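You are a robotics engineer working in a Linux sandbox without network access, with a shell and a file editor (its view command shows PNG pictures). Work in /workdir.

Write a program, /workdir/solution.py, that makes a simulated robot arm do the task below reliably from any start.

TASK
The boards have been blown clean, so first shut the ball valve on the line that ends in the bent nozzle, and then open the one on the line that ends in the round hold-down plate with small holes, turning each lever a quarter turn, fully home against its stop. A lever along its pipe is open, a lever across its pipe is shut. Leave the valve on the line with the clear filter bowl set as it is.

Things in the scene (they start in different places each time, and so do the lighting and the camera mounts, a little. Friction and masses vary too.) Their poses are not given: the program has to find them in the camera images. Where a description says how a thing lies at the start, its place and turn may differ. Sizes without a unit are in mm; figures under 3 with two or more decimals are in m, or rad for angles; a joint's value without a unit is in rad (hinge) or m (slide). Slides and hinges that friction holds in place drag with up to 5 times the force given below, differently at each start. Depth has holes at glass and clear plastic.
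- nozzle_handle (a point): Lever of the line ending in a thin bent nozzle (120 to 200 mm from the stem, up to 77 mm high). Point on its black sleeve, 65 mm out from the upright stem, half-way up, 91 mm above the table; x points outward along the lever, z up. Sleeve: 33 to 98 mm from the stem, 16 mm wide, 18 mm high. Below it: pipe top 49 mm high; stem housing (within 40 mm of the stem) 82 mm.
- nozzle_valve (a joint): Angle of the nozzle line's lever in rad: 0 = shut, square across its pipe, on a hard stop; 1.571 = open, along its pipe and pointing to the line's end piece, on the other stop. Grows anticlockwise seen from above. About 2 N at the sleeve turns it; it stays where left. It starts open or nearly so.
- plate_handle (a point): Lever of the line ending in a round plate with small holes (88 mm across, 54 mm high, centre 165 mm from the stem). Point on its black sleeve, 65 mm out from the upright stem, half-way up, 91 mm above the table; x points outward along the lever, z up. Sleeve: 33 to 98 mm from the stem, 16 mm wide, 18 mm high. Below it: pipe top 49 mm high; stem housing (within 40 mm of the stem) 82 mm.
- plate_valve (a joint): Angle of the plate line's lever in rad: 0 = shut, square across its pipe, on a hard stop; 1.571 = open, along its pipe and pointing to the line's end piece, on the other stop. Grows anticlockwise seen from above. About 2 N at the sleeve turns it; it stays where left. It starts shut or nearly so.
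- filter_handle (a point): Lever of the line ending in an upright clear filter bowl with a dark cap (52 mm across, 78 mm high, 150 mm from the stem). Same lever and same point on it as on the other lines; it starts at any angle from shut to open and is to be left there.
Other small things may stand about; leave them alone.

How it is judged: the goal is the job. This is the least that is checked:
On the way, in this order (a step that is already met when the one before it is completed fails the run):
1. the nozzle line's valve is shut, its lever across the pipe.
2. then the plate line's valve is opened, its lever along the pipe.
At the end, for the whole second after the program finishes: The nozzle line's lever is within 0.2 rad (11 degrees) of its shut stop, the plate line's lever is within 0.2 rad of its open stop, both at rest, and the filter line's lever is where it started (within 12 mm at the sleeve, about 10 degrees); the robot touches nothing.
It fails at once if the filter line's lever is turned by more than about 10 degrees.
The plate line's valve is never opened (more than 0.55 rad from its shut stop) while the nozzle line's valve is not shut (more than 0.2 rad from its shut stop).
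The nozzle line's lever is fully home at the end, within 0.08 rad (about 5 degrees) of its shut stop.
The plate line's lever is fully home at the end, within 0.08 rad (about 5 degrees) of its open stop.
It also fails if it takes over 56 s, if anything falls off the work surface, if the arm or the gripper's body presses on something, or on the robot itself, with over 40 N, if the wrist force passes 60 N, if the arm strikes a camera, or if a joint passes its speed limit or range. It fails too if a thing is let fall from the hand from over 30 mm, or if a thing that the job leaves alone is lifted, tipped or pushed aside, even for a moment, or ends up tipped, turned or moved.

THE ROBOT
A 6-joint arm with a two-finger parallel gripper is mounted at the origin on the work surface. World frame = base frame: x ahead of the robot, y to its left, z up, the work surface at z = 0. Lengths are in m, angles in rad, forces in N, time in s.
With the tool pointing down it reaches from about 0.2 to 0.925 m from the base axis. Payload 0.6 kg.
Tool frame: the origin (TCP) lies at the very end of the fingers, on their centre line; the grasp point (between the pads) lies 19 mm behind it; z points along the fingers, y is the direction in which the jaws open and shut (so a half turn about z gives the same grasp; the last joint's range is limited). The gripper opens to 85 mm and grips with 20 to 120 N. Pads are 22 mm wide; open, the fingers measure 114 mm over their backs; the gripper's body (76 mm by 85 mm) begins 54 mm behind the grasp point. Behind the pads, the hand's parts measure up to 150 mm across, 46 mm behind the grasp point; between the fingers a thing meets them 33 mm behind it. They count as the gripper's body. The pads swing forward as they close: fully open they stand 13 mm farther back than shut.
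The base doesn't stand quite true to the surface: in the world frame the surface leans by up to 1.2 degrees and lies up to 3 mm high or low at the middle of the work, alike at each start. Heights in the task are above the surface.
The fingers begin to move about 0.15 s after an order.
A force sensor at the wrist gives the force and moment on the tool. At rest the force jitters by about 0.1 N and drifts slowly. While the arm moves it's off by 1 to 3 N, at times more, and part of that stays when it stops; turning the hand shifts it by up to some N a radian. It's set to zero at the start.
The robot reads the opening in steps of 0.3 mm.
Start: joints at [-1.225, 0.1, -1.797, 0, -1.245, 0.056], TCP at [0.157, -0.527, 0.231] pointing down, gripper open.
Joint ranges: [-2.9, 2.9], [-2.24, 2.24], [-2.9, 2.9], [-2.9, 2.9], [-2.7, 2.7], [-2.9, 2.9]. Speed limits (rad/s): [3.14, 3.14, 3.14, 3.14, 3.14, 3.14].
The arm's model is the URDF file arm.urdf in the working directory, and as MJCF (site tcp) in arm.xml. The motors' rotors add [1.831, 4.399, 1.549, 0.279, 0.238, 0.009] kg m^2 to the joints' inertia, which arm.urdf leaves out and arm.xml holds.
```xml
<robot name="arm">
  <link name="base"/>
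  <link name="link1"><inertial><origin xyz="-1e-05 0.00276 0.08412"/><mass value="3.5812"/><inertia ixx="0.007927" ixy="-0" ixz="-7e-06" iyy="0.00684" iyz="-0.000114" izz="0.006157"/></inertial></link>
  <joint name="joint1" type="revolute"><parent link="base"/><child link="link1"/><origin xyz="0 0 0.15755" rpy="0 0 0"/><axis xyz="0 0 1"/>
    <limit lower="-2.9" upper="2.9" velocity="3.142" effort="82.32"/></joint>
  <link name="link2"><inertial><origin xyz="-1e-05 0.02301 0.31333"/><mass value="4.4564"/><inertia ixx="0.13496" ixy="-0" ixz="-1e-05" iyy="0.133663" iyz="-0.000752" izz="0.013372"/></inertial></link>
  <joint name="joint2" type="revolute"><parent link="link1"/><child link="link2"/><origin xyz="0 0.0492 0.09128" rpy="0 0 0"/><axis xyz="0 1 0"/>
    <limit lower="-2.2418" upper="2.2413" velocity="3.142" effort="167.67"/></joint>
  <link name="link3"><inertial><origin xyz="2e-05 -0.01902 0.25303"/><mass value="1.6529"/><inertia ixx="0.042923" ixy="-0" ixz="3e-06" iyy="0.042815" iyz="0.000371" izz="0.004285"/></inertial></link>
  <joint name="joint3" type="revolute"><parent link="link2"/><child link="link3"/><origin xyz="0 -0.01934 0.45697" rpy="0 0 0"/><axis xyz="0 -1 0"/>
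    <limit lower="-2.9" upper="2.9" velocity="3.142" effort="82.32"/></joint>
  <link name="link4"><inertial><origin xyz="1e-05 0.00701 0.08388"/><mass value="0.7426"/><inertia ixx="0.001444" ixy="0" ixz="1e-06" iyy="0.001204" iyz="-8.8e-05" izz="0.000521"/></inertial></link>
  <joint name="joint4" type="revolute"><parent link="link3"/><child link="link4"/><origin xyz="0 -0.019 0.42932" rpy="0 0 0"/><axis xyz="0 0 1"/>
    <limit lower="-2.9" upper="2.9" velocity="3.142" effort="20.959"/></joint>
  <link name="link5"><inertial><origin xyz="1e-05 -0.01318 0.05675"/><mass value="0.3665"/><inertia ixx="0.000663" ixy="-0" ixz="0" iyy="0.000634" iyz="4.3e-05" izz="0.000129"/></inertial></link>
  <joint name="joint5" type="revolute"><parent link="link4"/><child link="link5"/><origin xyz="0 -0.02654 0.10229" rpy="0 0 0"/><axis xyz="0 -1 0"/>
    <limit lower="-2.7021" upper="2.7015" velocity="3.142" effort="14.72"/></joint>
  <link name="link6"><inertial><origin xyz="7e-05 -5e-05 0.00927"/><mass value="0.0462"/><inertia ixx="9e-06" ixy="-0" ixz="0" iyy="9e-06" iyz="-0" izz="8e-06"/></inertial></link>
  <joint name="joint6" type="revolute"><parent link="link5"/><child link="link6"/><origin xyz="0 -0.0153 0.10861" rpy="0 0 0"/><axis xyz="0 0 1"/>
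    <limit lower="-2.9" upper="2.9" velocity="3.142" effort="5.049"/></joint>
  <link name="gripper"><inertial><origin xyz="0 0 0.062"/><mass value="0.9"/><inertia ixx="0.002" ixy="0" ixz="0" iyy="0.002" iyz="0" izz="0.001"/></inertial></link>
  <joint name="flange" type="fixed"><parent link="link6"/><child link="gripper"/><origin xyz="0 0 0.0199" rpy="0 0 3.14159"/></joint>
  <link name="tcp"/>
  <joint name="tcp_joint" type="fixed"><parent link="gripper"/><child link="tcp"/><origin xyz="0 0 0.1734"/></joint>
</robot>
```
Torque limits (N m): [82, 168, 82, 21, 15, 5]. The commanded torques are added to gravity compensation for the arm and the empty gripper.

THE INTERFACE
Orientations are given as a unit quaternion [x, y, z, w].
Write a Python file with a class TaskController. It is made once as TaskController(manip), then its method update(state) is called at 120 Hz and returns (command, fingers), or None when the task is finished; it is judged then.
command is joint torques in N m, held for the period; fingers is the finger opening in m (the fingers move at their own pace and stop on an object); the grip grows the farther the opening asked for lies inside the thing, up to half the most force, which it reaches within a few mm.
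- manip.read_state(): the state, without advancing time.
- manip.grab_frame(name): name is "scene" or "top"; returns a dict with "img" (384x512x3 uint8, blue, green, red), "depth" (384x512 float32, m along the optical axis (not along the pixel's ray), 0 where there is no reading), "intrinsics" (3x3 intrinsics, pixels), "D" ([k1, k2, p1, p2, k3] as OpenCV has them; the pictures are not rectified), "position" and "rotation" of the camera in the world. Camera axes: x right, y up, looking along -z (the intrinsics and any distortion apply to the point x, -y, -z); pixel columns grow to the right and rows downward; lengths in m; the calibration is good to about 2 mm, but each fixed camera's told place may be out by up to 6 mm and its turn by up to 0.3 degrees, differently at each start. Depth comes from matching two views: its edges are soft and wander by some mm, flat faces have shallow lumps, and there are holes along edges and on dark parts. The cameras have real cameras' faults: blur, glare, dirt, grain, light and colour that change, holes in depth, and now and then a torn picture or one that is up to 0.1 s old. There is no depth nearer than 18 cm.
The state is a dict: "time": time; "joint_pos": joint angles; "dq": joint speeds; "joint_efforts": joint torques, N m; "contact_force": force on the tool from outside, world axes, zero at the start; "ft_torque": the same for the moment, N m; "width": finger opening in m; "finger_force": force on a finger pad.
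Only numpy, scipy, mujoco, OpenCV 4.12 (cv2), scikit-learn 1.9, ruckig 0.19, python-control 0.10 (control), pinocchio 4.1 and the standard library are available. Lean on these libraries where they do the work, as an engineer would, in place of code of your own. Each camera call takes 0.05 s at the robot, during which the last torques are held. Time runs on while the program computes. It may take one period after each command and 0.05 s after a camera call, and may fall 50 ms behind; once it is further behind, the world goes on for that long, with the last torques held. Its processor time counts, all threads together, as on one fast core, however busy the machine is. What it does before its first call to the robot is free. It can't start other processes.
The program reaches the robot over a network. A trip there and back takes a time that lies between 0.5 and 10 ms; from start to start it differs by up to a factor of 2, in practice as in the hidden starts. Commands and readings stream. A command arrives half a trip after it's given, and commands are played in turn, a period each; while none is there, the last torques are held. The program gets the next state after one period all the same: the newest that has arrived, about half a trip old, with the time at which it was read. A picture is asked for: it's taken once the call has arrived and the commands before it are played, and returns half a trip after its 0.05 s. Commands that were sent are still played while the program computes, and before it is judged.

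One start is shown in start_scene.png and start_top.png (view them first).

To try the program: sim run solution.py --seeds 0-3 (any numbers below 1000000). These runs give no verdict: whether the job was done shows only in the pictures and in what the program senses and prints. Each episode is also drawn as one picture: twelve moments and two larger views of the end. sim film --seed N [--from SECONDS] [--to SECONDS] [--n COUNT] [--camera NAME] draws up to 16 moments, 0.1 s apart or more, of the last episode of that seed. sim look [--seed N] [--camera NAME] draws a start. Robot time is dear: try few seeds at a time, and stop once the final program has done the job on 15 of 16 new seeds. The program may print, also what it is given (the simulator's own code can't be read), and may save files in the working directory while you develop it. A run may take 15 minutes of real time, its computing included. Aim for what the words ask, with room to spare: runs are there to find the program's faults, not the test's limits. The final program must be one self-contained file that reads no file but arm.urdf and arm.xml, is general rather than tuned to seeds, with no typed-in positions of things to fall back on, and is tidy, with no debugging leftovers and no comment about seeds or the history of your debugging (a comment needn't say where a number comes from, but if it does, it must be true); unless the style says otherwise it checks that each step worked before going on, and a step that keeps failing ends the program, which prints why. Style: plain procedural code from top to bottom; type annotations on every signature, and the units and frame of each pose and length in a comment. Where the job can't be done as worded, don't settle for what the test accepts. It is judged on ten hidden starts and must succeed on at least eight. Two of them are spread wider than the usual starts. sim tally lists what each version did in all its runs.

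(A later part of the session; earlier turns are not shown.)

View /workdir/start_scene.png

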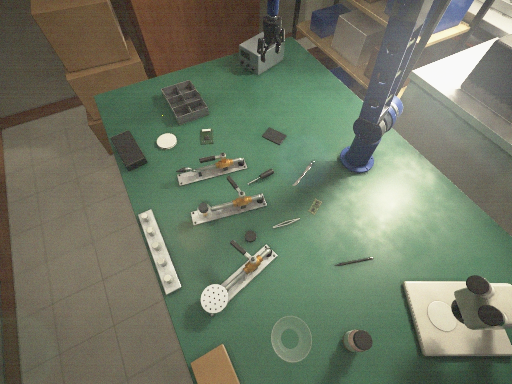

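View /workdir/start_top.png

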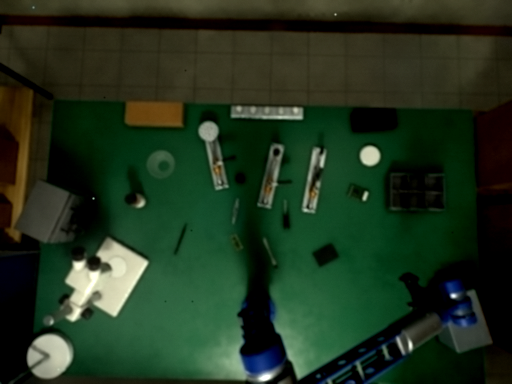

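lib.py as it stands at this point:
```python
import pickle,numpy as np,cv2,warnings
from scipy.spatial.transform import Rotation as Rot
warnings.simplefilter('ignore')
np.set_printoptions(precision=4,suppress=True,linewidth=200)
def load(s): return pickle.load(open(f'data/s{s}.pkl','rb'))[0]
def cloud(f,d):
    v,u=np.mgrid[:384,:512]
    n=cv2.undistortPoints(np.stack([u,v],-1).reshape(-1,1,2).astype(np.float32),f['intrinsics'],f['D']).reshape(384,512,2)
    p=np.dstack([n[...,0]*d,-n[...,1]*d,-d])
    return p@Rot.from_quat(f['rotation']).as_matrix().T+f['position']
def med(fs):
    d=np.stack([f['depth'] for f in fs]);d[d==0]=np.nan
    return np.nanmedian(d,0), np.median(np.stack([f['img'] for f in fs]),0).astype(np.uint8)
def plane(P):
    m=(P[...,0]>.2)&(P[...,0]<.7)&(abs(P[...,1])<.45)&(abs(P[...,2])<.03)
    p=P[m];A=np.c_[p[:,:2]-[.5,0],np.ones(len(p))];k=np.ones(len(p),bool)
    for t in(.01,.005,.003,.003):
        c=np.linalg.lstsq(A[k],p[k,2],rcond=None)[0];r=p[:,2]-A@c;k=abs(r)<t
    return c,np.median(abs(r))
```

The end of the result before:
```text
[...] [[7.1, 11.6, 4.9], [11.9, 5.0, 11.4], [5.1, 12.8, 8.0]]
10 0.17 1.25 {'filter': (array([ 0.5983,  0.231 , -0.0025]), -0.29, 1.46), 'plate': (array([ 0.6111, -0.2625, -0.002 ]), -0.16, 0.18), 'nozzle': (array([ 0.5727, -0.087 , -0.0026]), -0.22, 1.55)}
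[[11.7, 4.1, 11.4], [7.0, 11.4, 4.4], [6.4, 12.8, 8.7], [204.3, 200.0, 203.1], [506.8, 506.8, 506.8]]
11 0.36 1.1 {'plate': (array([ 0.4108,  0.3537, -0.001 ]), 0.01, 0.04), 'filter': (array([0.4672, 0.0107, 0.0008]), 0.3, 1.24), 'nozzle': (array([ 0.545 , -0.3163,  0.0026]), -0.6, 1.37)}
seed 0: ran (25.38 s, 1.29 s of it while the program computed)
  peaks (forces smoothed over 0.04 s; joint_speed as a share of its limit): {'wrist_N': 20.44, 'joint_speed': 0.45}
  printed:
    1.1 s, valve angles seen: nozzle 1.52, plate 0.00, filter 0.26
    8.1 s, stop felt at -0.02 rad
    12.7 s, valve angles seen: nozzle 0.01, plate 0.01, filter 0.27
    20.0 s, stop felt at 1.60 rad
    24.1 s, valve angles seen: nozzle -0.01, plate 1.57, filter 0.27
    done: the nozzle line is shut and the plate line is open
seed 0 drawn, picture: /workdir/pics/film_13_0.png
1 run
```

View /workdir/pics/film_13_0.png

```bash
cd /workdir; python -c "import matplotlib" ; cat > pl.py <<'E'
from lib import *
import sys,mujoco,solution as S
log,L=pickle.load(open(f'data/run{sys.argv[1]}.pkl','rb'))
m=mujoco.MjModel.from_xml_path('arm.xml');r=S.Robot(None,m,mujoco.MjData(m),None,None,0)
np.set_printoptions(precision=1,suppress=True)
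a,b,st=map(float,sys.argv[2:5])
for l in log[(log[:,0]>a)&(log[:,0]<b)][::int(st)]:
    p=S.hand_pose(r,l[1:7]);q=S.hand_pose(r,l[7:13]);e=p-q;e[3]=S.wrap(e[3])
    print('%.2f'%l[0],p[:3]*1000,'err',e*1000,'F',l[13:16],'w %.1f ff %.1f'%(l[16]*1000,l[17]),'tau',l[18:24])
E
python pl.py 0 0 14 12; python pl.py 0 7.7 8.8 2
```

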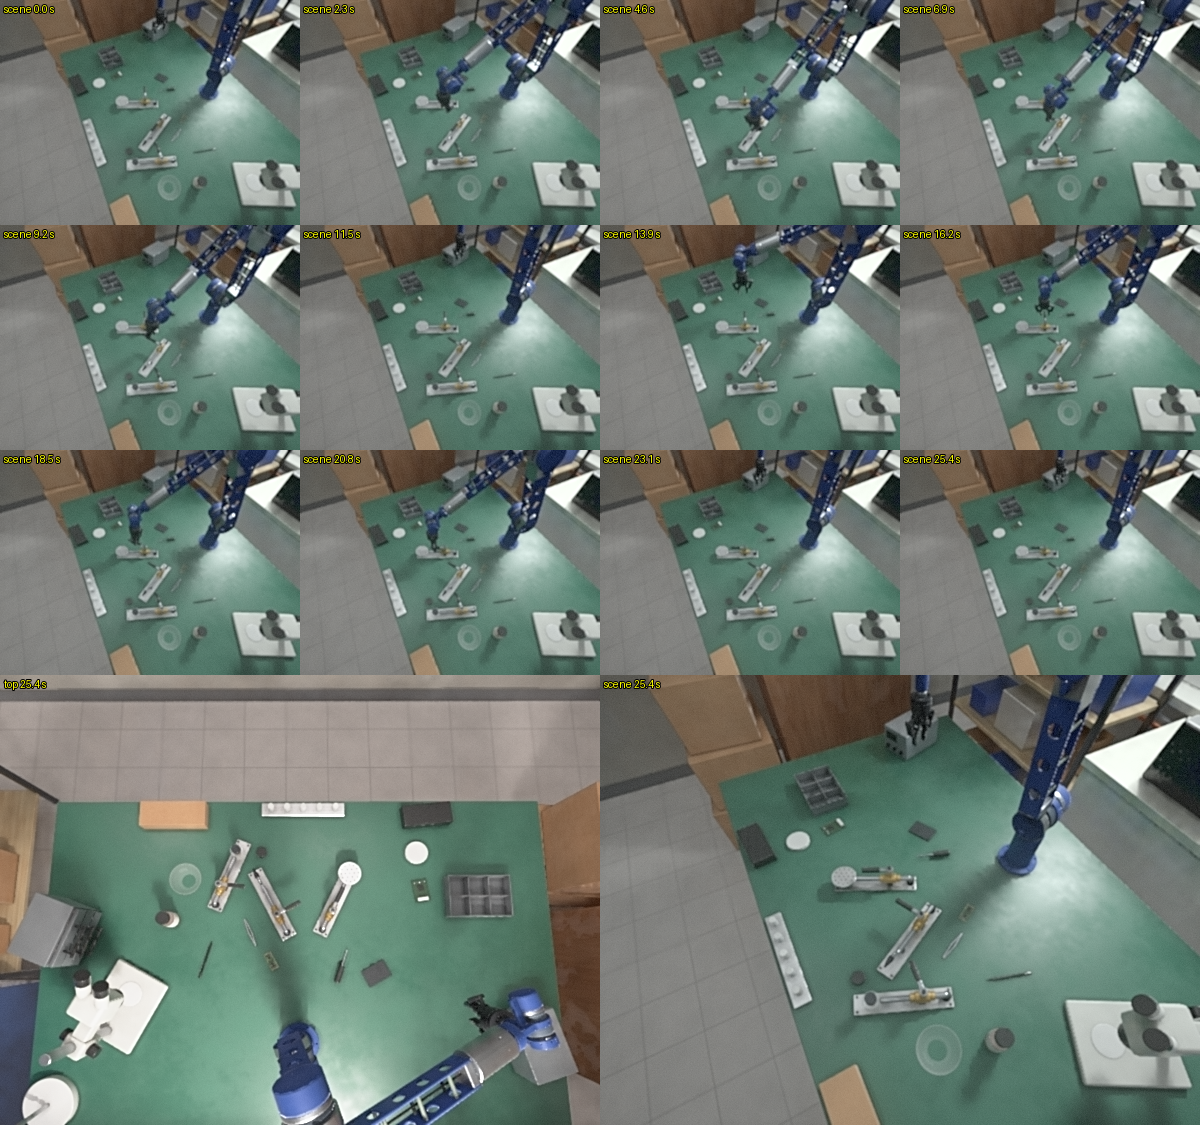

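```text
0.01 [ 157.  -526.4  230.4] err [-0.   0.  -0.  -0.1] F [-0.1 -0.   0. ] w 85.5 ff 0.0 tau [0. 0. 0. 0. 0. 0.]
1.13 [ 157.4 -526.3  230.4] err [-0.8 -0.2  0.1 -1.9] F [-0.8 -0.1 -0.1] w 42.0 ff 0.0 tau [ 7.2  0.8 -0.6  0.3  0.1 -0. ]
1.23 [ 167.1 -523.4  230.1] err [-2.4 -0.7  0.7 -8.1] F [-1.6 -0.2 -0. ] w 42.0 ff 0.0 tau [ 9.3  3.3 -1.6  0.4  0.2 -0. ]
1.33 [ 192.8 -514.7  228. ] err [ -3.3  -1.2   0.7 -17.7] F [-2.7 -0.4 -0.3] w 42.0 ff 0.0 tau [ 9.4  2.6 -1.4  0.4  0.2 -0.1]
1.43 [ 233.  -498.1  224.5] err [ -4.4  -2.    0.6 -23.4] F [-1.2 -2.  -0.5] w 42.0 ff 0.0 tau [ 9.8  2.1 -1.5  0.4  0.2 -0.1]
1.53 [ 286.  -470.2  220. ] err [ -5.2  -3.2   0.6 -23.5] F [-2.4 -0.5 -0.6] w 42.0 ff 0.0 tau [ 9.6  2.1 -1.8  0.4  0.1 -0.1]
1.63 [ 346.8 -427.9  214.4] err [ -4.8  -3.9   0.6 -20.6] F [-0.2 -0.8  1.5] w 42.0 ff 0.0 tau [ 2.4  1.7 -1.8  0.1 -0.1 -0.1]
1.73 [ 403.4 -375.5  208.5] err [ -4.3  -4.5   0.5 -17.8] F [0.6 0.2 0.1] w 42.0 ff 0.0 tau [ 2.4  1.3 -1.7  0.1 -0.  -0.1]
1.83 [ 452.  -315.9  202.8] err [ -3.7  -5.2   0.5 -15.8] F [-0.7 -0.5  0.1] w 42.0 ff 0.0 tau [ 2.3  1.7 -1.7  0.1 -0.  -0.1]
1.93 [ 491.9 -249.8  197. ] err [ -2.9  -5.7   0.5 -14.5] F [ 0.6 -0.9  0.6] w 42.0 ff 0.0 tau [ 2.2  1.3 -1.7  0.1 -0.  -0.1]
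2.03 [ 522.2 -178.8  191.3] err [ -2.1  -6.1   0.5 -13.8] F [ 0.4 -0.5  0.3] w 42.0 ff 0.0 tau [ 2.2  1.5 -1.7  0.1 -0.  -0.1]
2.13 [ 542.2 -104.3  185.6] err [ -1.2  -6.3   0.5 -13.5] F [-2.1 -1.1  1. ] w 42.0 ff 0.0 tau [ 1.2  1.5 -1.8  0.1 -0.1 -0.1]
2.23 [551.3 -30.4 180.1] err [ -0.3  -5.1   0.4 -10.7] F [-1.6  0.7  0.4] w 42.0 ff 0.0 tau [-6.2  1.2 -1.3 -0.2 -0.1 -0.1]
2.33 [551.3  29.8 175.6] err [ 0.2 -3.8  0.2 -7.5] F [-1.8  1.5  0.1] w 42.0 ff 0.0 tau [-5.9  1.1 -0.9 -0.2  0.  -0.1]
2.43 [547.3  73.1 172.5] err [ 0.3 -2.5  0.2 -4.1] F [-2.1  0.1 -1.1] w 42.0 ff 0.0 tau [-6.4  1.8 -0.8 -0.3  0.  -0.1]
2.53 [543.1  99.9 170.5] err [ 0.2 -1.2  0.1 -0.8] F [-4.4 -0.6 -0. ] w 42.0 ff 0.0 tau [-6.6  2.  -0.8 -0.3  0.1 -0.1]
2.63 [541.  110.4 169.7] err [ 0.1 -0.2 -0.   1.8] F [-2.8 -1.  -0.1] w 42.0 ff 0.0 tau [-2.9  1.8 -0.6 -0.1  0.1 -0.1]
2.73 [540.9 111.  169.7] err [ 0.1 -0.2 -0.   2. ] F [-2.6 -1.9 -0.3] w 42.0 ff 0.0 tau [ 0.9  2.2 -0.9  0.   0.1 -0.1]
2.83 [540.9 111.1 169.7] err [ 0.1 -0.1  0.   2.2] F [-2.5 -1.9 -0.1] w 42.0 ff 0.0 tau [ 1.   2.2 -0.9  0.   0.1 -0.1]
2.93 [540.9 111.2 169.7] err [ 0.  -0.   0.   2.3] F [-2.5 -2.  -0.1] w 42.0 ff 0.0 tau [ 1.   2.1 -1.   0.   0.1 -0.1]
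3.03 [540.9 111.2 169.6] err [ 0.  -0.   0.   2.3] F [-2.5 -2.1 -0.2] w 42.0 ff 0.0 tau [ 1.1  2.8 -1.2 -0.   0.2 -0.1]
3.13 [540.9 111.2 168.2] err [0.  0.  0.6 2.3] F [-2.7 -2.   0.4] w 42.0 ff 0.0 tau [ 1.   6.6 -2.7  0.   0.5 -0.1]
3.23 [540.8 111.2 161.7] err [-0.  -0.   0.5  2.3] F [-2.3 -2.2 -0.2] w 42.0 ff 0.0 tau [ 1.1  1.6 -0.7 -0.   0.1 -0.1]
3.33 [540.8 111.2 154.8] err [-0.   0.   0.6  2.4] F [-2.4 -2.2 -0.3] w 42.0 ff 0.0 tau [ 1.   2.5 -1.  -0.   0.2 -0. ]
3.43 [540.9 111.2 147.8] err [ 0.  -0.   0.6  2.3] F [-2.7 -1.9  0.3] w 42.0 ff 0.0 tau [ 1.1  2.6 -0.9 -0.   0.2 -0. ]
3.53 [540.9 111.2 140.8] err [ 0.  -0.   0.6  2.3] F [-2.2 -1.8 -0.6] w 42.0 ff 0.0 tau [ 1.1  2.3 -0.9 -0.   0.2 -0. ]
3.63 [540.8 111.2 133.8] err [-0.   0.1  0.6  2.4] F [-3.  -2.1 -0.8] w 42.0 ff 0.0 tau [ 0.9  2.5 -0.9 -0.   0.2 -0. ]
3.73 [540.8 111.2 126.8] err [-0.1  0.   0.5  2.4] F [-2.6 -2.  -0.1] w 42.0 ff 0.0 tau [ 0.9  2.5 -0.8 -0.   0.2 -0. ]
3.83 [540.8 111.2 119.8] err [-0.   0.   0.6  2.4] F [-2.3 -2.1  0.2] w 42.0 ff 0.0 tau [ 1.   2.4 -0.9 -0.   0.2 -0. ]
3.93 [540.8 111.2 112.8] err [-0.   0.   0.6  2.4] F [-2.9 -1.7 -0.5] w 42.0 ff 0.0 tau [ 0.9  2.5 -0.8 -0.   0.2 -0. ]
4.03 [540.9 111.2 105.8] err [0.  0.  0.6 2.4] F [-2.9 -1.7  0.3] w 42.0 ff 0.0 tau [ 0.9  2.4 -0.9 -0.   0.2 -0. ]
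4.13 [540.8 111.3  98.8] err [-0.   0.1  0.6  2.4] F [-2.5 -3.  -0.1] w 42.0 ff 0.0 tau [ 0.9  2.4 -0.8 -0.   0.2 -0. ]
4.23 [540.9 111.2  91.8] err [-0.   0.   0.6  2.4] F [-2.5 -2.3  0.2] w 42.0 ff 0.0 tau [ 0.8  2.5 -1.  -0.   0.2 -0. ]
4.33 [540.8 111.2  84.8] err [-0.   0.   0.5  2.4] F [-2.8 -1.9 -0.1] w 42.0 ff 0.0 tau [ 0.9  0.7 -0.4 -0.1  0.1 -0. ]
4.43 [540.8 111.2  79.9] err [-0.1  0.  -0.1  2.4] F [-2.8 -1.8 -0.7] w 42.0 ff 0.0 tau [ 0.9 -2.   0.1 -0.1 -0.1 -0. ]
4.53 [540.9 111.2  79.6] err [ 0.   0.  -0.   2.4] F [-2.7 -1.9 -0.3] w 42.0 ff 0.0 tau [ 0.8  1.8 -0.7 -0.1  0.1  0. ]
4.63 [540.9 111.3  79.6] err [ 0.   0.1 -0.   2.4] F [-2.5 -1.8  0. ] w 42.0 ff 0.0 tau [ 0.7  1.9 -0.8 -0.1  0.1  0. ]
4.73 [540.9 111.2  79.6] err [-0.   0.1 -0.   3.6] F [-2.5 -2.  -0. ] w 42.0 ff 0.0 tau [-0.2  2.2 -0.6 -0.1  0.1  0. ]
4.83 [540.9 111.   79.5] err [-0.4  0.7 -0.1 15. ] F [-2.6 -1.7 -0.1] w 42.0 ff 0.0 tau [-2.2  2.6  0.5 -0.2  0.1  0.1]
4.93 [541.4 108.8  79.2] err [-0.8  0.7 -0.5 21.3] F [-2.3 -1.3  0.1] w 42.0 ff 0.0 tau [-1.7  2.2  1.1 -0.2  0.1  0.1]
5.03 [542.8 105.4  79.3] err [-0.5  0.5 -0.4 19.9] F [-2.3 -1.9 -0.3] w 42.0 ff 0.0 tau [-1.   1.8  0.9 -0.1  0.   0.1]
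5.13 [544.3 101.9  79.4] err [-0.2  0.4 -0.2 15.2] F [-3.2 -1.8 -0.8] w 42.0 ff 0.0 tau [-1.   1.8  0.8 -0.1 -0.1  0.1]
5.23 [545.2  98.7  79.5] err [-0.1  0.7 -0.1 12.9] F [-3.2  0.4  0.3] w 42.0 ff 1.4 tau [-3.   2.   1.1 -0.4  0.   0.2]
5.33 [545.9  95.6  79.5] err [-0.2  1.1 -0.1 14.3] F [-3.4  1.3 -0.2] w 42.0 ff 1.4 tau [-3.   2.1  1.  -0.4 -0.1  0.2]
5.43 [547.4  92.2  80.1] err [0.8 1.3 0.5 9.1] F [-1.6  2.6  2.4] w 31.2 ff 1.5 tau [-3.1  2.3 -1.9 -0.4 -0.3  0.2]
5.53 [548.3  88.5  80.2] err [1.3 1.2 0.5 4.8] F [-1.8  1.7  2.9] w 21.9 ff 1.5 tau [-2.8  0.6 -2.7 -0.5 -0.4  0.2]
5.63 [548.6  84.7  80. ] err [1.4 1.  0.4 4.3] F [-1.9  2.3  2.5] w 21.9 ff 1.5 tau [-2.7 -1.1 -3.4 -0.5 -0.5  0.2]
5.73 [548.6  81.   80. ] err [1.4 0.8 0.3 2. ] F [0.4 1.9 2.7] w 21.9 ff 1.6 tau [-2.6 -0.7 -3.8 -0.6 -0.7  0.1]
5.83 [548.3  77.3  79.8] err [1.2 0.7 0.2 1.2] F [0.6 1.8 1.3] w 21.9 ff 1.6 tau [-2.5 -1.3 -3.3 -0.6 -0.8  0.1]
5.93 [547.6  73.6  79.6] err [ 0.9  0.6 -0.   1.2] F [1.4 2.4 1.5] w 21.9 ff 1.6 tau [-2.4 -1.4 -3.5 -0.7 -0.9  0.1]
6.03 [546.9  70.   79.6] err [ 0.7  0.6 -0.   1.7] F [1.3 2.2 0.8] w 21.9 ff 1.6 tau [-2.3 -1.6 -3.5 -0.7 -0.9  0.1]
6.13 [546.   66.4  79.6] err [ 0.5  0.5 -0.1  2.4] F [1.  2.  0.4] w 21.9 ff 1.6 tau [-2.3 -1.4 -3.5 -0.7 -1.   0.1]
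6.23 [545.1  62.7  79.6] err [ 0.5  0.3 -0.1  3.1] F [1.2 1.6 0.3] w 21.9 ff 1.6 tau [-2.2 -1.6 -3.5 -0.6 -1.   0.1]
6.33 [544.   59.1  79.6] err [ 0.4  0.2 -0.1  3.5] F [1.6 1.5 0.6] w 21.9 ff 1.6 tau [-2.2 -1.6 -3.5 -0.6 -1.1  0.1]
6.43 [542.9  55.6  79.6] err [ 0.5  0.1 -0.   3.6] F [ 2.1  1.6 -0.5] w 21.9 ff 1.6 tau [-1.9 -1.9 -3.6 -0.5 -1.2  0.1]
6.53 [541.5  52.3  79.7] err [ 0.5  0.  -0.   3.6] F [ 2.2  1.  -0.3] w 21.9 ff 1.6 tau [-1.7 -1.7 -3.6 -0.4 -1.2  0.1]
6.63 [540.   49.   79.7] err [0.5 0.  0.  3.8] F [ 2.7  1.3 -0.4] w 21.9 ff 1.6 tau [-1.7 -1.6 -3.7 -0.4 -1.2  0.1]
6.73 [538.1  45.8  79.7] err [ 0.4 -0.   0.   4. ] F [ 3.   0.9 -0.3] w 21.9 ff 1.6 tau [-1.5 -1.8 -3.6 -0.3 -1.2  0.1]
6.83 [536.3  42.7  79.7] err [ 0.3 -0.   0.   4.2] F [3.1 0.8 0. ] w 21.9 ff 1.6 tau [-1.4 -1.8 -3.7 -0.3 -1.2  0.1]
6.93 [534.2  39.7  79.6] err [ 0.3 -0.  -0.   4.3] F [3.1 1.  0. ] w 21.9 ff 1.7 tau [-1.4 -1.8 -3.6 -0.3 -1.2  0.1]
7.03 [532.   36.8  79.7] err [ 0.3 -0.1  0.   4.5] F [ 3.8  0.  -0.3] w 21.9 ff 1.6 tau [-1.1 -1.9 -3.7 -0.2 -1.2  0.1]
7.13 [529.7  34.   79.7] err [ 0.2 -0.1  0.   4.6] F [3.  0.7 0.1] w 21.9 ff 1.6 tau [-1.1 -2.  -3.6 -0.1 -1.2  0.1]
7.23 [527.2  31.4  79.7] err [ 0.2 -0.1  0.   4.6] F [ 3.6  0.8 -0.8] w 21.9 ff 1.6 tau [-1.  -1.9 -3.5 -0.1 -1.2  0.1]
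7.33 [524.6  28.8  79.6] err [ 0.2 -0.1 -0.   4.7] F [ 3.9 -0.2 -0.7] w 21.9 ff 1.6 tau [-0.9 -1.9 -3.5 -0.  -1.2  0.1]
7.43 [521.9  26.4  79.7] err [ 0.2 -0.1  0.   4.8] F [ 3.4  0.4 -0.8] w 21.9 ff 1.6 tau [-0.8 -1.9 -3.2  0.  -1.1  0.1]
7.53 [519.   24.2  79.6] err [ 0.1 -0.1 -0.1  4.8] F [ 3.9  0.1 -0.8] w 21.9 ff 1.6 tau [-0.7 -2.  -3.3  0.1 -1.1  0.1]
7.63 [516.1  22.   79.6] err [ 0.1 -0.1 -0.   5. ] F [ 3.6 -0.3 -1.1] w 21.9 ff 1.6 tau [-0.7 -1.9 -3.1  0.1 -1.1  0.1]
7.73 [513.   20.1  79.6] err [ 0.  -0.1 -0.1  5.2] F [ 3.5  0.1 -0.9] w 21.9 ff 1.6 tau [-0.7 -2.2 -2.9  0.2 -1.   0.1]
7.83 [509.9  18.3  79.5] err [-0.  -0.1 -0.1  5.3] F [ 3.7 -0.2 -1.1] w 21.9 ff 1.6 tau [-0.7 -2.4 -2.8  0.2 -1.   0.1]
7.93 [507.   16.8  79.6] err [ 0.3  0.  -0.   6.2] F [ 7.5  4.6 -2.9] w 21.9 ff 4.9 tau [-1.4 -2.5 -3.8  0.1 -1.7  0.2]
8.03 [507.1  17.3  79.7] err [ 3.7  2.   0.  20. ] F [12.2  5.4 -7.9] w 21.9 ff 6.7 tau [-4.3 -4.5 -5.4 -0.8 -3.6  0.3]
8.13 [507.4  17.7  79.7] err [ 5.9  3.2  0.1 19. ] F [  8.3   6.4 -10.1] w 21.9 ff 5.1 tau [-3.4  0.5 -1.7 -1.3 -4.   0.1]
8.23 [507.5  17.7  79.7] err [3.9 2.1 0.  9.9] F [ 8.1  6.  -6.8] w 21.9 ff 4.9 tau [-2.  -0.4 -0.9 -0.9 -2.2  0.1]
8.33 [504.9  16.8  79.6] err [-1.7 -0.4 -0.1 -2.1] F [-0.5 -0.4  0.3] w 31.5 ff 0.0 tau [-0.9  1.   0.5 -0.2  0.3  0. ]
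8.43 [503.8  16.4  79.7] err [-3.2 -1.1 -0.1 -3.3] F [-0.3 -0.1  0.1] w 42.0 ff 0.0 tau [-0.7  1.1  0.6 -0.2  0.2  0. ]
8.53 [504.3  16.4  79.7] err [-2.7 -1.1 -0.1 -3.4] F [-0.3  0.3 -0.1] w 42.0 ff 0.0 tau [-0.4  1.5  0.9 -0.1  0.2  0. ]
8.63 [505.3  16.5  79.7] err [-1.8 -1.  -0.1 -3.4] F [-0.2 -0.2 -0.3] w 42.0 ff 0.0 tau [-0.2  1.7  1.   0.   0.1  0. ]
8.73 [506.1  16.6  79.8] err [-0.9 -0.9  0.  -3.4] F [-0.1  0.1  0.1] w 42.0 ff 0.0 tau [0.1 1.8 0.9 0.2 0.1 0. ]
8.83 [506.6  16.6  79.8] err [-0.4 -0.9  0.1 -3.4] F [-0.3  0.1 -0.1] w 42.0 ff 0.0 tau [ -49.6 -514.6 -210.    15.2   40.    -0.5]
8.93 [507.1  17.1  80.7] err [ 0.1 -0.4 -0.7 -2.9] F [-1.3  0.1 -1.6] w 42.0 ff 0.0 tau [  0.4 -17.3   1.3  -0.   -0.    0. ]
9.03 [507.5  17.1  88.2] err [ 0.4 -0.3 -1.5 -2.9] F [ 0.3 -0.4  0.9] w 42.0 ff 0.0 tau [  1.  -11.2   1.2   0.2  -0.6  -0. ]
9.13 [507.3  17.1 103.8] err [ 0.3 -0.4 -2.  -2.9] F [-0.3 -0.3 -0.3] w 42.0 ff 0.0 tau [ 1.  -4.4  2.   0.2 -0.4 -0. ]
9.23 [507.2  17.1 123.9] err [ 0.2 -0.3 -1.7 -2.8] F [-0.3  0.3 -0.2] w 42.0 ff 0.0 tau [ 1.  -1.4  1.4  0.3 -0.2 -0. ]
9.33 [507.1  17.2 143.7] err [ 0.1 -0.3 -1.5 -2.7] F [ 0.2 -0.1 -0.3] w 42.0 ff 0.0 tau [ 1.   1.8  0.   0.3  0.  -0. ]
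9.43 [507.1  17.3 159.9] err [ 0.1 -0.2 -0.8 -2.7] F [-0.2  0.5  1.3] w 42.0 ff 0.0 tau [ 0.9  3.3 -1.1  0.3  0.2 -0. ]
9.53 [507.1  17.4 168.1] err [ 0.  -0.1 -0.2 -2.9] F [-0.   0.1  0.4] w 42.0 ff 0.0 tau [ 0.9  2.6 -1.2  0.3  0.2 -0. ]
9.63 [507.   17.4 169.5] err [-0.  -0.1 -0.1 -2.9] F [-0.2  0.1 -0. ] w 42.0 ff 0.0 tau [ 1.1 -2.   0.8  0.3 -0.1 -0. ]
9.73 [507.1  17.1 169.6] err [-0.1  1.1 -0.2 -3.4] F [-0.4  1.1 -0.2] w 42.0 ff 0.0 tau [-7.9 -1.5  1.6 -0.  -0.2 -0.1]
9.83 [508.1   6.7 170.8] err [ -0.2   2.8  -0.  -10.7] F [-0.3  2.   0. ] w 42.0 ff 0.0 tau [-9.2  2.2  1.8 -0.1 -0.2 -0.1]
9.93 [509.5 -19.8 173.5] err [ -0.1   3.6   0.2 -14.5] F [-0.8  2.3 -0.8] w 42.0 ff 0.0 tau [-9.1  3.1  1.5 -0.1 -0.3 -0.2]
10.03 [509.  -61.5 177.1] err [  0.3   4.7   0.  -15.6] F [ 0.9  3.4 -1.4] w 42.0 ff 0.0 tau [-9.6  2.5  1.4 -0.1 -0.3 -0.2]
10.13 [ 502.7 -118.4  181.9] err [  1.    5.7  -0.3 -15.7] F [ 1.3  2.2 -2.3] w 42.0 ff 0.0 tau [-8.7  2.1  0.9 -0.  -0.4 -0.3]
10.23 [ 486.4 -186.9  188. ] err [  1.8   5.6  -0.4 -14.8] F [-1.2  1.6  0.3] w 42.0 ff 0.0 tau [-1.9  1.8  0.2  0.2 -0.4 -0.3]
10.33 [ 459.6 -254.8  194.3] err [  2.5   5.4  -0.5 -10.3] F [ 1.6 -0.9 -1. ] w 42.0 ff 0.0 tau [-2.5  1.6  0.4  0.2 -0.4 -0.3]
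10.43 [ 423.4 -318.9  200.8] err [ 3.4  5.1 -0.5 -5.5] F [1.4 0.3 0.5] w 42.0 ff 0.0 tau [-2.5  1.5  0.3  0.2 -0.4 -0.2]
10.53 [ 378.  -377.8  207.2] err [ 4.1  4.6 -0.5 -2.3] F [ 1.6 -1.   0.9] w 42.0 ff 0.0 tau [-2.5  1.6  0.2  0.2 -0.4 -0.2]
10.63 [ 324.5 -430.1  213.7] err [ 4.6  3.9 -0.5 -0.4] F [ 1.7 -2.8  0.1] w 42.0 ff 0.0 tau [ 0.9  1.4 -0.   0.4 -0.3 -0.2]
10.73 [ 268.1 -471.8  219.8] err [ 3.9  2.5 -0.4  1.9] F [-0.1 -2.5  0.6] w 42.0 ff 0.0 tau [ 6.4  0.8 -0.3  0.6 -0.2 -0.2]
10.83 [ 220.3 -499.2  224.5] err [ 3.1  1.6 -0.3  6.8] F [-1.6 -1.7 -0.6] w 42.0 ff 0.0 tau [ 6.   1.3 -0.1  0.6 -0.2 -0.2]
10.93 [ 185.  -515.6  227.9] err [ 2.   0.8 -0.1 11. ] F [-1.  -1.6 -0.2] w 42.0 ff 0.0 tau [ 6.3  1.5  0.1  0.6 -0.1 -0.1]
11.03 [ 163.8 -524.   229.8] err [ 0.8  0.3 -0.1 13.7] F [-1.2 -1.1  0.4] w 42.0 ff 0.0 tau [ 6.7  1.5  0.1  0.6 -0.1 -0.1]
11.13 [ 157.3 -526.4  230.4] err [ 0.1  0.  -0.  14.9] F [-0.7 -0.4 -0.1] w 42.0 ff 0.0 tau [ 1.3  2.   0.6  0.4 -0.1 -0.1]
11.23 [ 157.2 -526.4  230.4] err [ 0.2  0.  -0.  14.8] F [-0.2  0.2 -0.1] w 42.0 ff 0.0 tau [-1.   2.1  0.9  0.3 -0.2 -0. ]
11.33 [ 157.1 -526.4  230.3] err [ 0.1  0.  -0.  14.7] F [-0.2  0.  -0.1] w 42.0 ff 0.0 tau [-0.9  1.9  1.   0.3 -0.2 -0. ]
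11.43 [ 157.1 -526.5  230.4] err [ 0.1 -0.  -0.  14.6] F [-0.1  0.2 -0. ] w 42.0 ff 0.0 tau [-1.1  2.   0.9  0.3 -0.2  0. ]
12.72 [ 157.  -526.4  230.4] err [-0. -0.  0.  0.] F [-0.1  0.2 -0. ] w 42.0 ff 0.0 tau [ 0.3  0.  -0.1  0.   0.   0. ]
12.82 [ 157.9 -526.2  230.3] err [-0.8 -0.5  0.3  4.6] F [-0.8 -0.3  0.1] w 42.0 ff 0.0 tau [ 5.6 -2.2 -2.   0.2  0.1  0.1]
12.93 [ 165.7 -522.7  229.2] err [-1.6 -0.7  0.2 19. ] F [-0.8 -0.8 -0.1] w 42.0 ff 0.0 tau [ 5.6 -3.4 -1.7  0.2  0.2  0.2]
13.03 [ 181.6 -515.4  227. ] err [-2.  -0.9  0.3 24.2] F [-0.4 -1.4  0. ] w 42.0 ff 0.0 tau [ 5.7 -3.1 -1.8  0.2  0.2  0.2]
13.12 [ 205.  -503.5  223.7] err [-2.5 -1.3  0.3 25.3] F [-0.9 -0.5  1.1] w 42.0 ff 0.0 tau [ 5.6 -2.9 -1.8  0.2  0.2  0.2]
13.22 [ 235.  -486.1  219.4] err [-2.9 -1.8  0.4 25.1] F [-0.5 -0.7  0.1] w 42.0 ff 0.0 tau [ 4.1 -3.2 -1.6  0.2  0.1  0.3]
13.32 [ 268.2 -463.4  214.3] err [-2.6 -1.9  0.4 22.3] F [ 1.6 -1.  -0. ] w 42.0 ff 0.0 tau [ 1.3 -2.4 -1.1  0.1  0.1  0.3]
13.43 [ 299.6 -438.3  209.3] err [-2.5 -2.2  0.4 16.7] F [1.2 0.6 1. ] w 42.0 ff 0.0 tau [ 1.6 -2.4 -1.2  0.1  0.1  0.3]
13.53 [ 328.7 -411.   204.2] err [-2.3 -2.3  0.4 11.7] F [ 0.2  0.5 -0.6] w 42.0 ff 0.0 tau [ 1.6 -2.4 -1.2  0.1  0.1  0.3]
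13.62 [ 355.3 -381.8  199.1] err [-2.1 -2.5  0.4  8.3] F [-0.2 -0.2 -0.8] w 42.0 ff 0.0 tau [ 1.6 -2.4 -1.2  0.1  0.1  0.3]
13.72 [ 379.4 -350.9  194.1] err [-1.9 -2.6  0.4  6.5] F [-0.1 -0.1 -0.1] w 42.0 ff 0.0 tau [ 1.6 -2.6 -1.2  0.   0.1  0.3]
13.82 [ 400.9 -318.5  189. ] err [-1.6 -2.7  0.4  5.7] F [-0.1 -1.  -0.3] w 42.0 ff 0.0 tau [ 1.5 -2.3 -1.3  0.   0.1  0.3]
13.93 [ 419.6 -284.9  184. ] err [-1.4 -2.8  0.4  5.4] F [ 0.7 -1.5  0.3] w 42.0 ff 0.0 tau [ 0.9 -2.4 -1.1  0.   0.1  0.3]
7.71 [513.8  20.6  79.6] err [ 0.  -0.1 -0.1  5.1] F [ 3.5  0.1 -1. ] w 21.9 ff 1.6 tau [-0.6 -2.3 -3.2  0.2 -1.   0.1]
7.72 [513.3  20.2  79.6] err [ 0.  -0.1 -0.1  5.2] F [ 3.3 -0.  -1.4] w 21.9 ff 1.6 tau [-0.7 -2.2 -3.1  0.2 -1.   0.1]
7.74 [512.8  19.9  79.6] err [ 0.  -0.1 -0.1  5.3] F [ 3.5 -0.1 -1. ] w 21.9 ff 1.6 tau [-0.6 -2.3 -3.   0.2 -1.   0.1]
7.76 [512.2  19.6  79.6] err [ 0.  -0.1 -0.1  5.2] F [ 3.5 -0.1 -0.6] w 21.9 ff 1.6 tau [-0.6 -2.3 -3.   0.2 -1.   0.1]
7.78 [511.7  19.3  79.6] err [ 0.  -0.1 -0.1  5.2] F [ 3.6 -0.1 -1.1] w 21.9 ff 1.6 tau [-0.5 -2.4 -2.9  0.2 -1.   0.1]
7.79 [511.2  19.   79.5] err [-0.  -0.1 -0.1  5.3] F [ 3.7 -0.1 -1. ] w 21.9 ff 1.6 tau [-0.8 -2.2 -3.   0.2 -1.   0.1]
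7.81 [510.7  18.7  79.6] err [-0.  -0.1 -0.1  5.2] F [ 4.  -0.1 -1.4] w 21.9 ff 1.6 tau [-0.5 -2.3 -2.9  0.2 -1.   0.1]
7.83 [510.1  18.4  79.6] err [-0.  -0.1 -0.1  5.3] F [ 3.8 -0.1 -1.4] w 21.9 ff 1.6 tau [-0.6 -2.3 -2.8  0.2 -1.   0.1]
7.84 [509.6  18.1  79.6] err [-0.  -0.1 -0.1  5.3] F [ 3.9 -0.3 -1. ] w 21.9 ff 1.6 tau [-0.7 -2.3 -2.9  0.2 -1.   0.1]
7.86 [509.1  17.9  79.6] err [-0.  -0.1 -0.1  5.4] F [ 4.  -0.3 -0.7] w 21.9 ff 1.6 tau [-0.6 -2.4 -2.9  0.2 -1.   0.1]
7.88 [508.5  17.5  79.5] err [-0.  -0.2 -0.1  5.3] F [ 3.8  0.1 -0.9] w 21.9 ff 1.6 tau [-0.6 -2.6 -2.8  0.2 -1.   0.1]
7.89 [508.   17.3  79.5] err [-0.  -0.1 -0.1  5.4] F [ 3.9 -0.  -0.9] w 21.9 ff 1.6 tau [-0.5 -2.5 -2.8  0.2 -1.   0.1]
7.91 [507.5  17.   79.5] err [-0.  -0.1 -0.1  5.5] F [ 3.5  0.3 -0.9] w 21.9 ff 1.6 tau [-0.7 -2.4 -2.8  0.2 -1.   0.1]
7.92 [507.   16.8  79.5] err [ 0.  -0.1 -0.2  5.7] F [ 5.8  2.  -1.7] w 21.9 ff 3.9 tau [-0.7 -2.7 -2.8  0.2 -1.2  0.2]
7.94 [507.   16.8  79.7] err [0.6 0.2 0.  7.3] F [ 8.2  5.2 -4.2] w 21.9 ff 4.8 tau [-2.8 -2.3 -5.1 -0.2 -2.2  0.2]
7.96 [507.1  16.9  79.7] err [ 1.2  0.6  0.  10.2] F [ 7.3  3.  -5.9] w 21.9 ff 4.1 tau [-3.6 -3.4 -4.8 -0.5 -2.6  0.2]
7.97 [507.1  17.   79.6] err [ 1.7  0.9 -0.  12.3] F [ 8.2  2.7 -5.6] w 21.9 ff 4.3 tau [-2.9 -4.9 -3.5 -0.3 -2.5  0.2]
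7.99 [507.1  17.   79.6] err [ 2.3  1.2 -0.  14.2] F [ 9.6  5.1 -5.3] w 21.9 ff 6.0 tau [-3.4 -3.9 -4.9 -0.4 -3.   0.2]
8.01 [507.1  17.1  79.7] err [ 2.9  1.5 -0.  16.6] F [10.   5.7 -6.3] w 21.9 ff 5.9 tau [-4.4 -3.8 -5.6 -0.7 -3.4  0.3]
8.03 [507.1  17.2  79.6] err [ 3.4  1.8 -0.  19. ] F [11.4  5.3 -7.6] w 21.9 ff 6.2 tau [-4.5 -4.7 -5.2 -0.8 -3.4  0.3]
8.04 [507.1  17.3  79.7] err [ 3.9  2.1  0.  20.8] F [12.9  6.5 -8.2] w 21.9 ff 7.3 tau [-4.2 -4.8 -5.8 -0.8 -3.8  0.3]
8.06 [507.1  17.3  79.7] err [ 4.5  2.4  0.  23. ] F [13.9  8.2 -9.2] w 21.9 ff 8.0 tau [-5.1 -5.  -6.5 -1.  -4.2  0.3]
8.07 [507.1  17.4  79.7] err [ 5.1  2.7  0.1 25.3] F [15.   8.4 -9.9] w 21.9 ff 8.4 tau [-5.6 -5.3 -6.5 -1.2 -4.5  0.3]
8.09 [507.1  17.5  79.7] err [ 5.6  3.   0.1 27.3] F [ 16.4   8.6 -10.5] w 21.9 ff 9.2 tau [-5.5 -5.5 -7.  -1.3 -4.9  0.3]
8.11 [507.1  17.5  79.7] err [ 5.6  3.   0.1 20.9] F [ 17.6   9.8 -11.4] w 21.9 ff 10.0 tau [-2.3 10.7  2.6 -1.3 -3.3 -0. ]
8.12 [507.2  17.6  79.7] err [ 5.7  3.1  0.1 19. ] F [ 11.8   7.4 -11.5] w 21.9 ff 7.7 tau [-3.6  4.2 -2.4 -1.4 -4.5  0.1]
8.14 [507.6  17.7  79.7] err [ 6.   3.2  0.  18.7] F [ 6.8  5.9 -7. ] w 21.9 ff 3.7 tau [-3.2 -1.9 -0.9 -1.2 -3.2  0.1]
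8.16 [507.4  17.7  79.6] err [ 5.7  3.1 -0.1 18. ] F [ 8.   6.1 -5.9] w 21.9 ff 5.3 tau [-2.9 -1.7 -0.6 -1.1 -2.1  0.1]
8.18 [507.4  17.7  79.6] err [ 5.4  3.  -0.  16.9] F [10.   6.3 -6.5] w 21.9 ff 5.9 tau [-2.7 -0.1 -2.8 -1.  -2.6  0.1]
8.19 [507.5  17.7  79.7] err [ 5.1  2.8  0.  15.3] F [ 8.1  6.  -7.8] w 21.9 ff 4.9 tau [-2.4  0.4 -2.5 -0.9 -2.5  0.1]
8.21 [507.5  17.7  79.7] err [ 4.7  2.5  0.1 13.3] F [ 7.7  5.9 -7.7] w 21.9 ff 4.7 tau [-2.3 -0.6 -0.8 -0.9 -2.2  0.1]
8.22 [507.5  17.7  79.7] err [ 4.2  2.3  0.  11.2] F [ 8.2  5.9 -7.1] w 21.9 ff 5.1 tau [-2.1 -0.3 -0.9 -0.9 -2.2  0.1]
8.24 [507.5  17.7  79.7] err [ 3.6  2.  -0.   8.8] F [ 7.7  5.9 -6.6] w 21.9 ff 4.8 tau [-2.  -0.2 -1.1 -0.8 -2.1  0. ]
8.26 [507.5  17.7  79.7] err [3.1 1.7 0.  6.2] F [ 7.2  5.8 -6.5] w 21.9 ff 4.5 tau [-1.7  0.1 -1.2 -0.8 -2.   0. ]
8.28 [507.2  17.6  79.6] err [ 2.2  1.2 -0.1  3.8] F [ 1.8  1.3 -1.1] w 23.5 ff 0.7 tau [-1.4  0.2 -0.1 -0.7 -1.3  0. ]
8.29 [506.6  17.4  79.5] err [ 1.   0.7 -0.2  1.5] F [ 0.4 -0.  -0.3] w 25.4 ff 0.0 tau [-0.2  0.6  0.4 -0.3 -0.1  0. ]
8.31 [505.9  17.2  79.6] err [-0.1  0.2 -0.1 -0.3] F [-0.2 -0.   0.1] w 28.0 ff 0.0 tau [-0.8  0.8  0.4 -0.2  0.4  0. ]
8.32 [505.2  16.9  79.6] err [-1.2 -0.2 -0.1 -1.7] F [-0.6 -0.8  0.5] w 30.5 ff 0.0 tau [-0.7  0.8  0.6 -0.2  0.4  0. ]
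8.34 [504.6  16.7  79.6] err [-2.  -0.6 -0.1 -2.6] F [-0.8 -0.1  0.5] w 32.8 ff 0.0 tau [-0.9  0.7  0.5 -0.2  0.2  0. ]
8.36 [504.3  16.6  79.6] err [-2.6 -0.8 -0.1 -3.1] F [-0.6 -0.7  0.2] w 35.3 ff 0.0 tau [-1.   0.9  0.5 -0.2  0.2  0. ]
8.38 [504.1  16.5  79.7] err [-2.9 -1.  -0.1 -3.4] F [-0.3 -0.1  0.1] w 37.8 ff 0.0 tau [-0.9  0.7  0.4 -0.2  0.1  0. ]
8.39 [503.9  16.5  79.6] err [-3.1 -1.  -0.1 -3.5] F [-0.4 -0.2  0.3] w 40.4 ff 0.0 tau [-0.9  0.9  0.5 -0.2  0.1  0. ]
8.41 [503.8  16.4  79.7] err [-3.2 -1.1 -0.1 -3.3] F [-0.5  0.   0.1] w 41.3 ff 0.0 tau [-1.   0.8  0.6 -0.2  0.1  0. ]
8.43 [503.8  16.4  79.7] err [-3.2 -1.1 -0.1 -3.5] F [-0.2  0.   0. ] w 42.0 ff 0.0 tau [-0.8  1.1  0.6 -0.2  0.1  0. ]
8.44 [503.9  16.4  79.7] err [-3.2 -1.1 -0.  -3.4] F [-0.3  0.1  0.1] w 42.0 ff 0.0 tau [-0.7  1.2  0.6 -0.2  0.2  0. ]
8.46 [503.9  16.4  79.7] err [-3.2 -1.1 -0.  -3.4] F [-0.3  0.2  0. ] w 42.0 ff 0.0 tau [-0.7  1.   0.7 -0.2  0.3  0. ]
8.47 [503.9  16.4  79.7] err [-3.2 -1.1 -0.1 -3.3] F [-0.4  0.   0.1] w 42.0 ff 0.0 tau [-0.6  1.2  0.8 -0.2  0.3  0. ]
8.49 [503.9  16.4  79.7] err [-3.1 -1.1 -0.1 -3.4] F [-0.3  0.1  0.1] w 42.0 ff 0.0 tau [-0.5  1.2  0.8 -0.2  0.3  0. ]
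8.51 [504.1  16.4  79.7] err [-3.  -1.1 -0.1 -3.4] F [-0.3  0.4 -0. ] w 42.0 ff 0.0 tau [-0.5  1.4  0.8 -0.1  0.2  0. ]
8.53 [504.2  16.4  79.7] err [-2.9 -1.1 -0.1 -3.4] F [-0.4  0.3 -0.1] w 42.0 ff 0.0 tau [-0.5  1.1  0.9 -0.1  0.2  0. ]
8.54 [504.4  16.4  79.7] err [-2.7 -1.1 -0.1 -3.4] F [-0.2  0.2 -0. ] w 42.0 ff 0.0 tau [-0.4  1.2  0.9 -0.1  0.2  0. ]
8.56 [504.5  16.4  79.7] err [-2.5 -1.  -0.  -3.4] F [-0.2  0.   0.1] w 42.0 ff 0.0 tau [-0.4  1.4  0.9 -0.1  0.2  0. ]
8.57 [504.8  16.5  79.7] err [-2.3 -1.  -0.  -3.3] F [-0.2  0.  -0.2] w 42.0 ff 0.0 tau [-0.3  1.6  1.  -0.   0.1  0. ]
8.59 [504.9  16.5  79.7] err [-2.1 -1.  -0.  -3.3] F [-0.2  0.1 -0.2] w 42.0 ff 0.0 tau [-0.3  1.5  1.  -0.   0.1  0. ]
8.61 [505.1  16.5  79.7] err [-2.  -1.  -0.  -3.3] F [-0.3 -0.1 -0.2] w 42.0 ff 0.0 tau [-0.3  1.7  1.1 -0.   0.1  0. ]
8.62 [505.2  16.5  79.7] err [-1.8 -1.  -0.  -3.4] F [-0.2 -0.2 -0.2] w 42.0 ff 0.0 tau [-0.2  1.6  0.9  0.   0.1  0. ]
8.64 [505.4  16.5  79.7] err [-1.6 -1.  -0.  -3.4] F [-0.3 -0.2 -0.1] w 42.0 ff 0.0 tau [-0.1  1.8  1.   0.1  0.1  0. ]
8.66 [505.5  16.5  79.7] err [-1.5 -1.  -0.  -3.4] F [-0.3 -0.2 -0.3] w 42.0 ff 0.0 tau [-0.1  1.9  0.9  0.1  0.1  0. ]
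8.68 [505.7  16.5  79.7] err [-1.4 -0.9 -0.  -3.4] F [-0.2 -0.  -0.2] w 42.0 ff 0.0 tau [-0.1  1.9  0.9  0.1  0.1  0. ]
8.69 [505.9  16.6  79.8] err [-1.2 -0.9  0.  -3.4] F [-0.3  0.  -0. ] w 42.0 ff 0.0 tau [-0.1  2.   0.8  0.1  0.1  0. ]
8.71 [506.   16.6  79.8] err [-1.1 -0.9  0.  -3.4] F [-0.2 -0.1  0.2] w 42.0 ff 0.0 tau [0.1 2.1 0.9 0.2 0.1 0. ]
8.72 [506.1  16.6  79.8] err [-1.  -0.9  0.1 -3.4] F [-0.1  0.1  0.1] w 42.0 ff 0.0 tau [0.3 2.  0.9 0.2 0.1 0. ]
8.74 [506.2  16.6  79.8] err [-0.8 -0.9  0.1 -3.4] F [-0.1  0.1  0.1] w 42.0 ff 0.0 tau [0.2 2.1 0.9 0.2 0.1 0. ]
8.76 [506.3  16.6  79.8] err [-0.8 -0.9  0.1 -3.3] F [0.  0.2 0. ] w 42.0 ff 0.0 tau [0.1 2.  1.  0.2 0.1 0. ]
8.78 [506.4  16.6  79.8] err [-0.7 -0.9  0.1 -3.4] F [ 0.1  0.1 -0.1] w 42.0 ff 0.0 tau [0.3 2.2 0.8 0.2 0.1 0. ]
8.79 [506.5  16.6  79.8] err [-0.6 -0.9  0.1 -3.4] F [-0.   0.1 -0. ] w 42.0 ff 0.0 tau [0.3 2.2 0.9 0.3 0.1 0. ]
```

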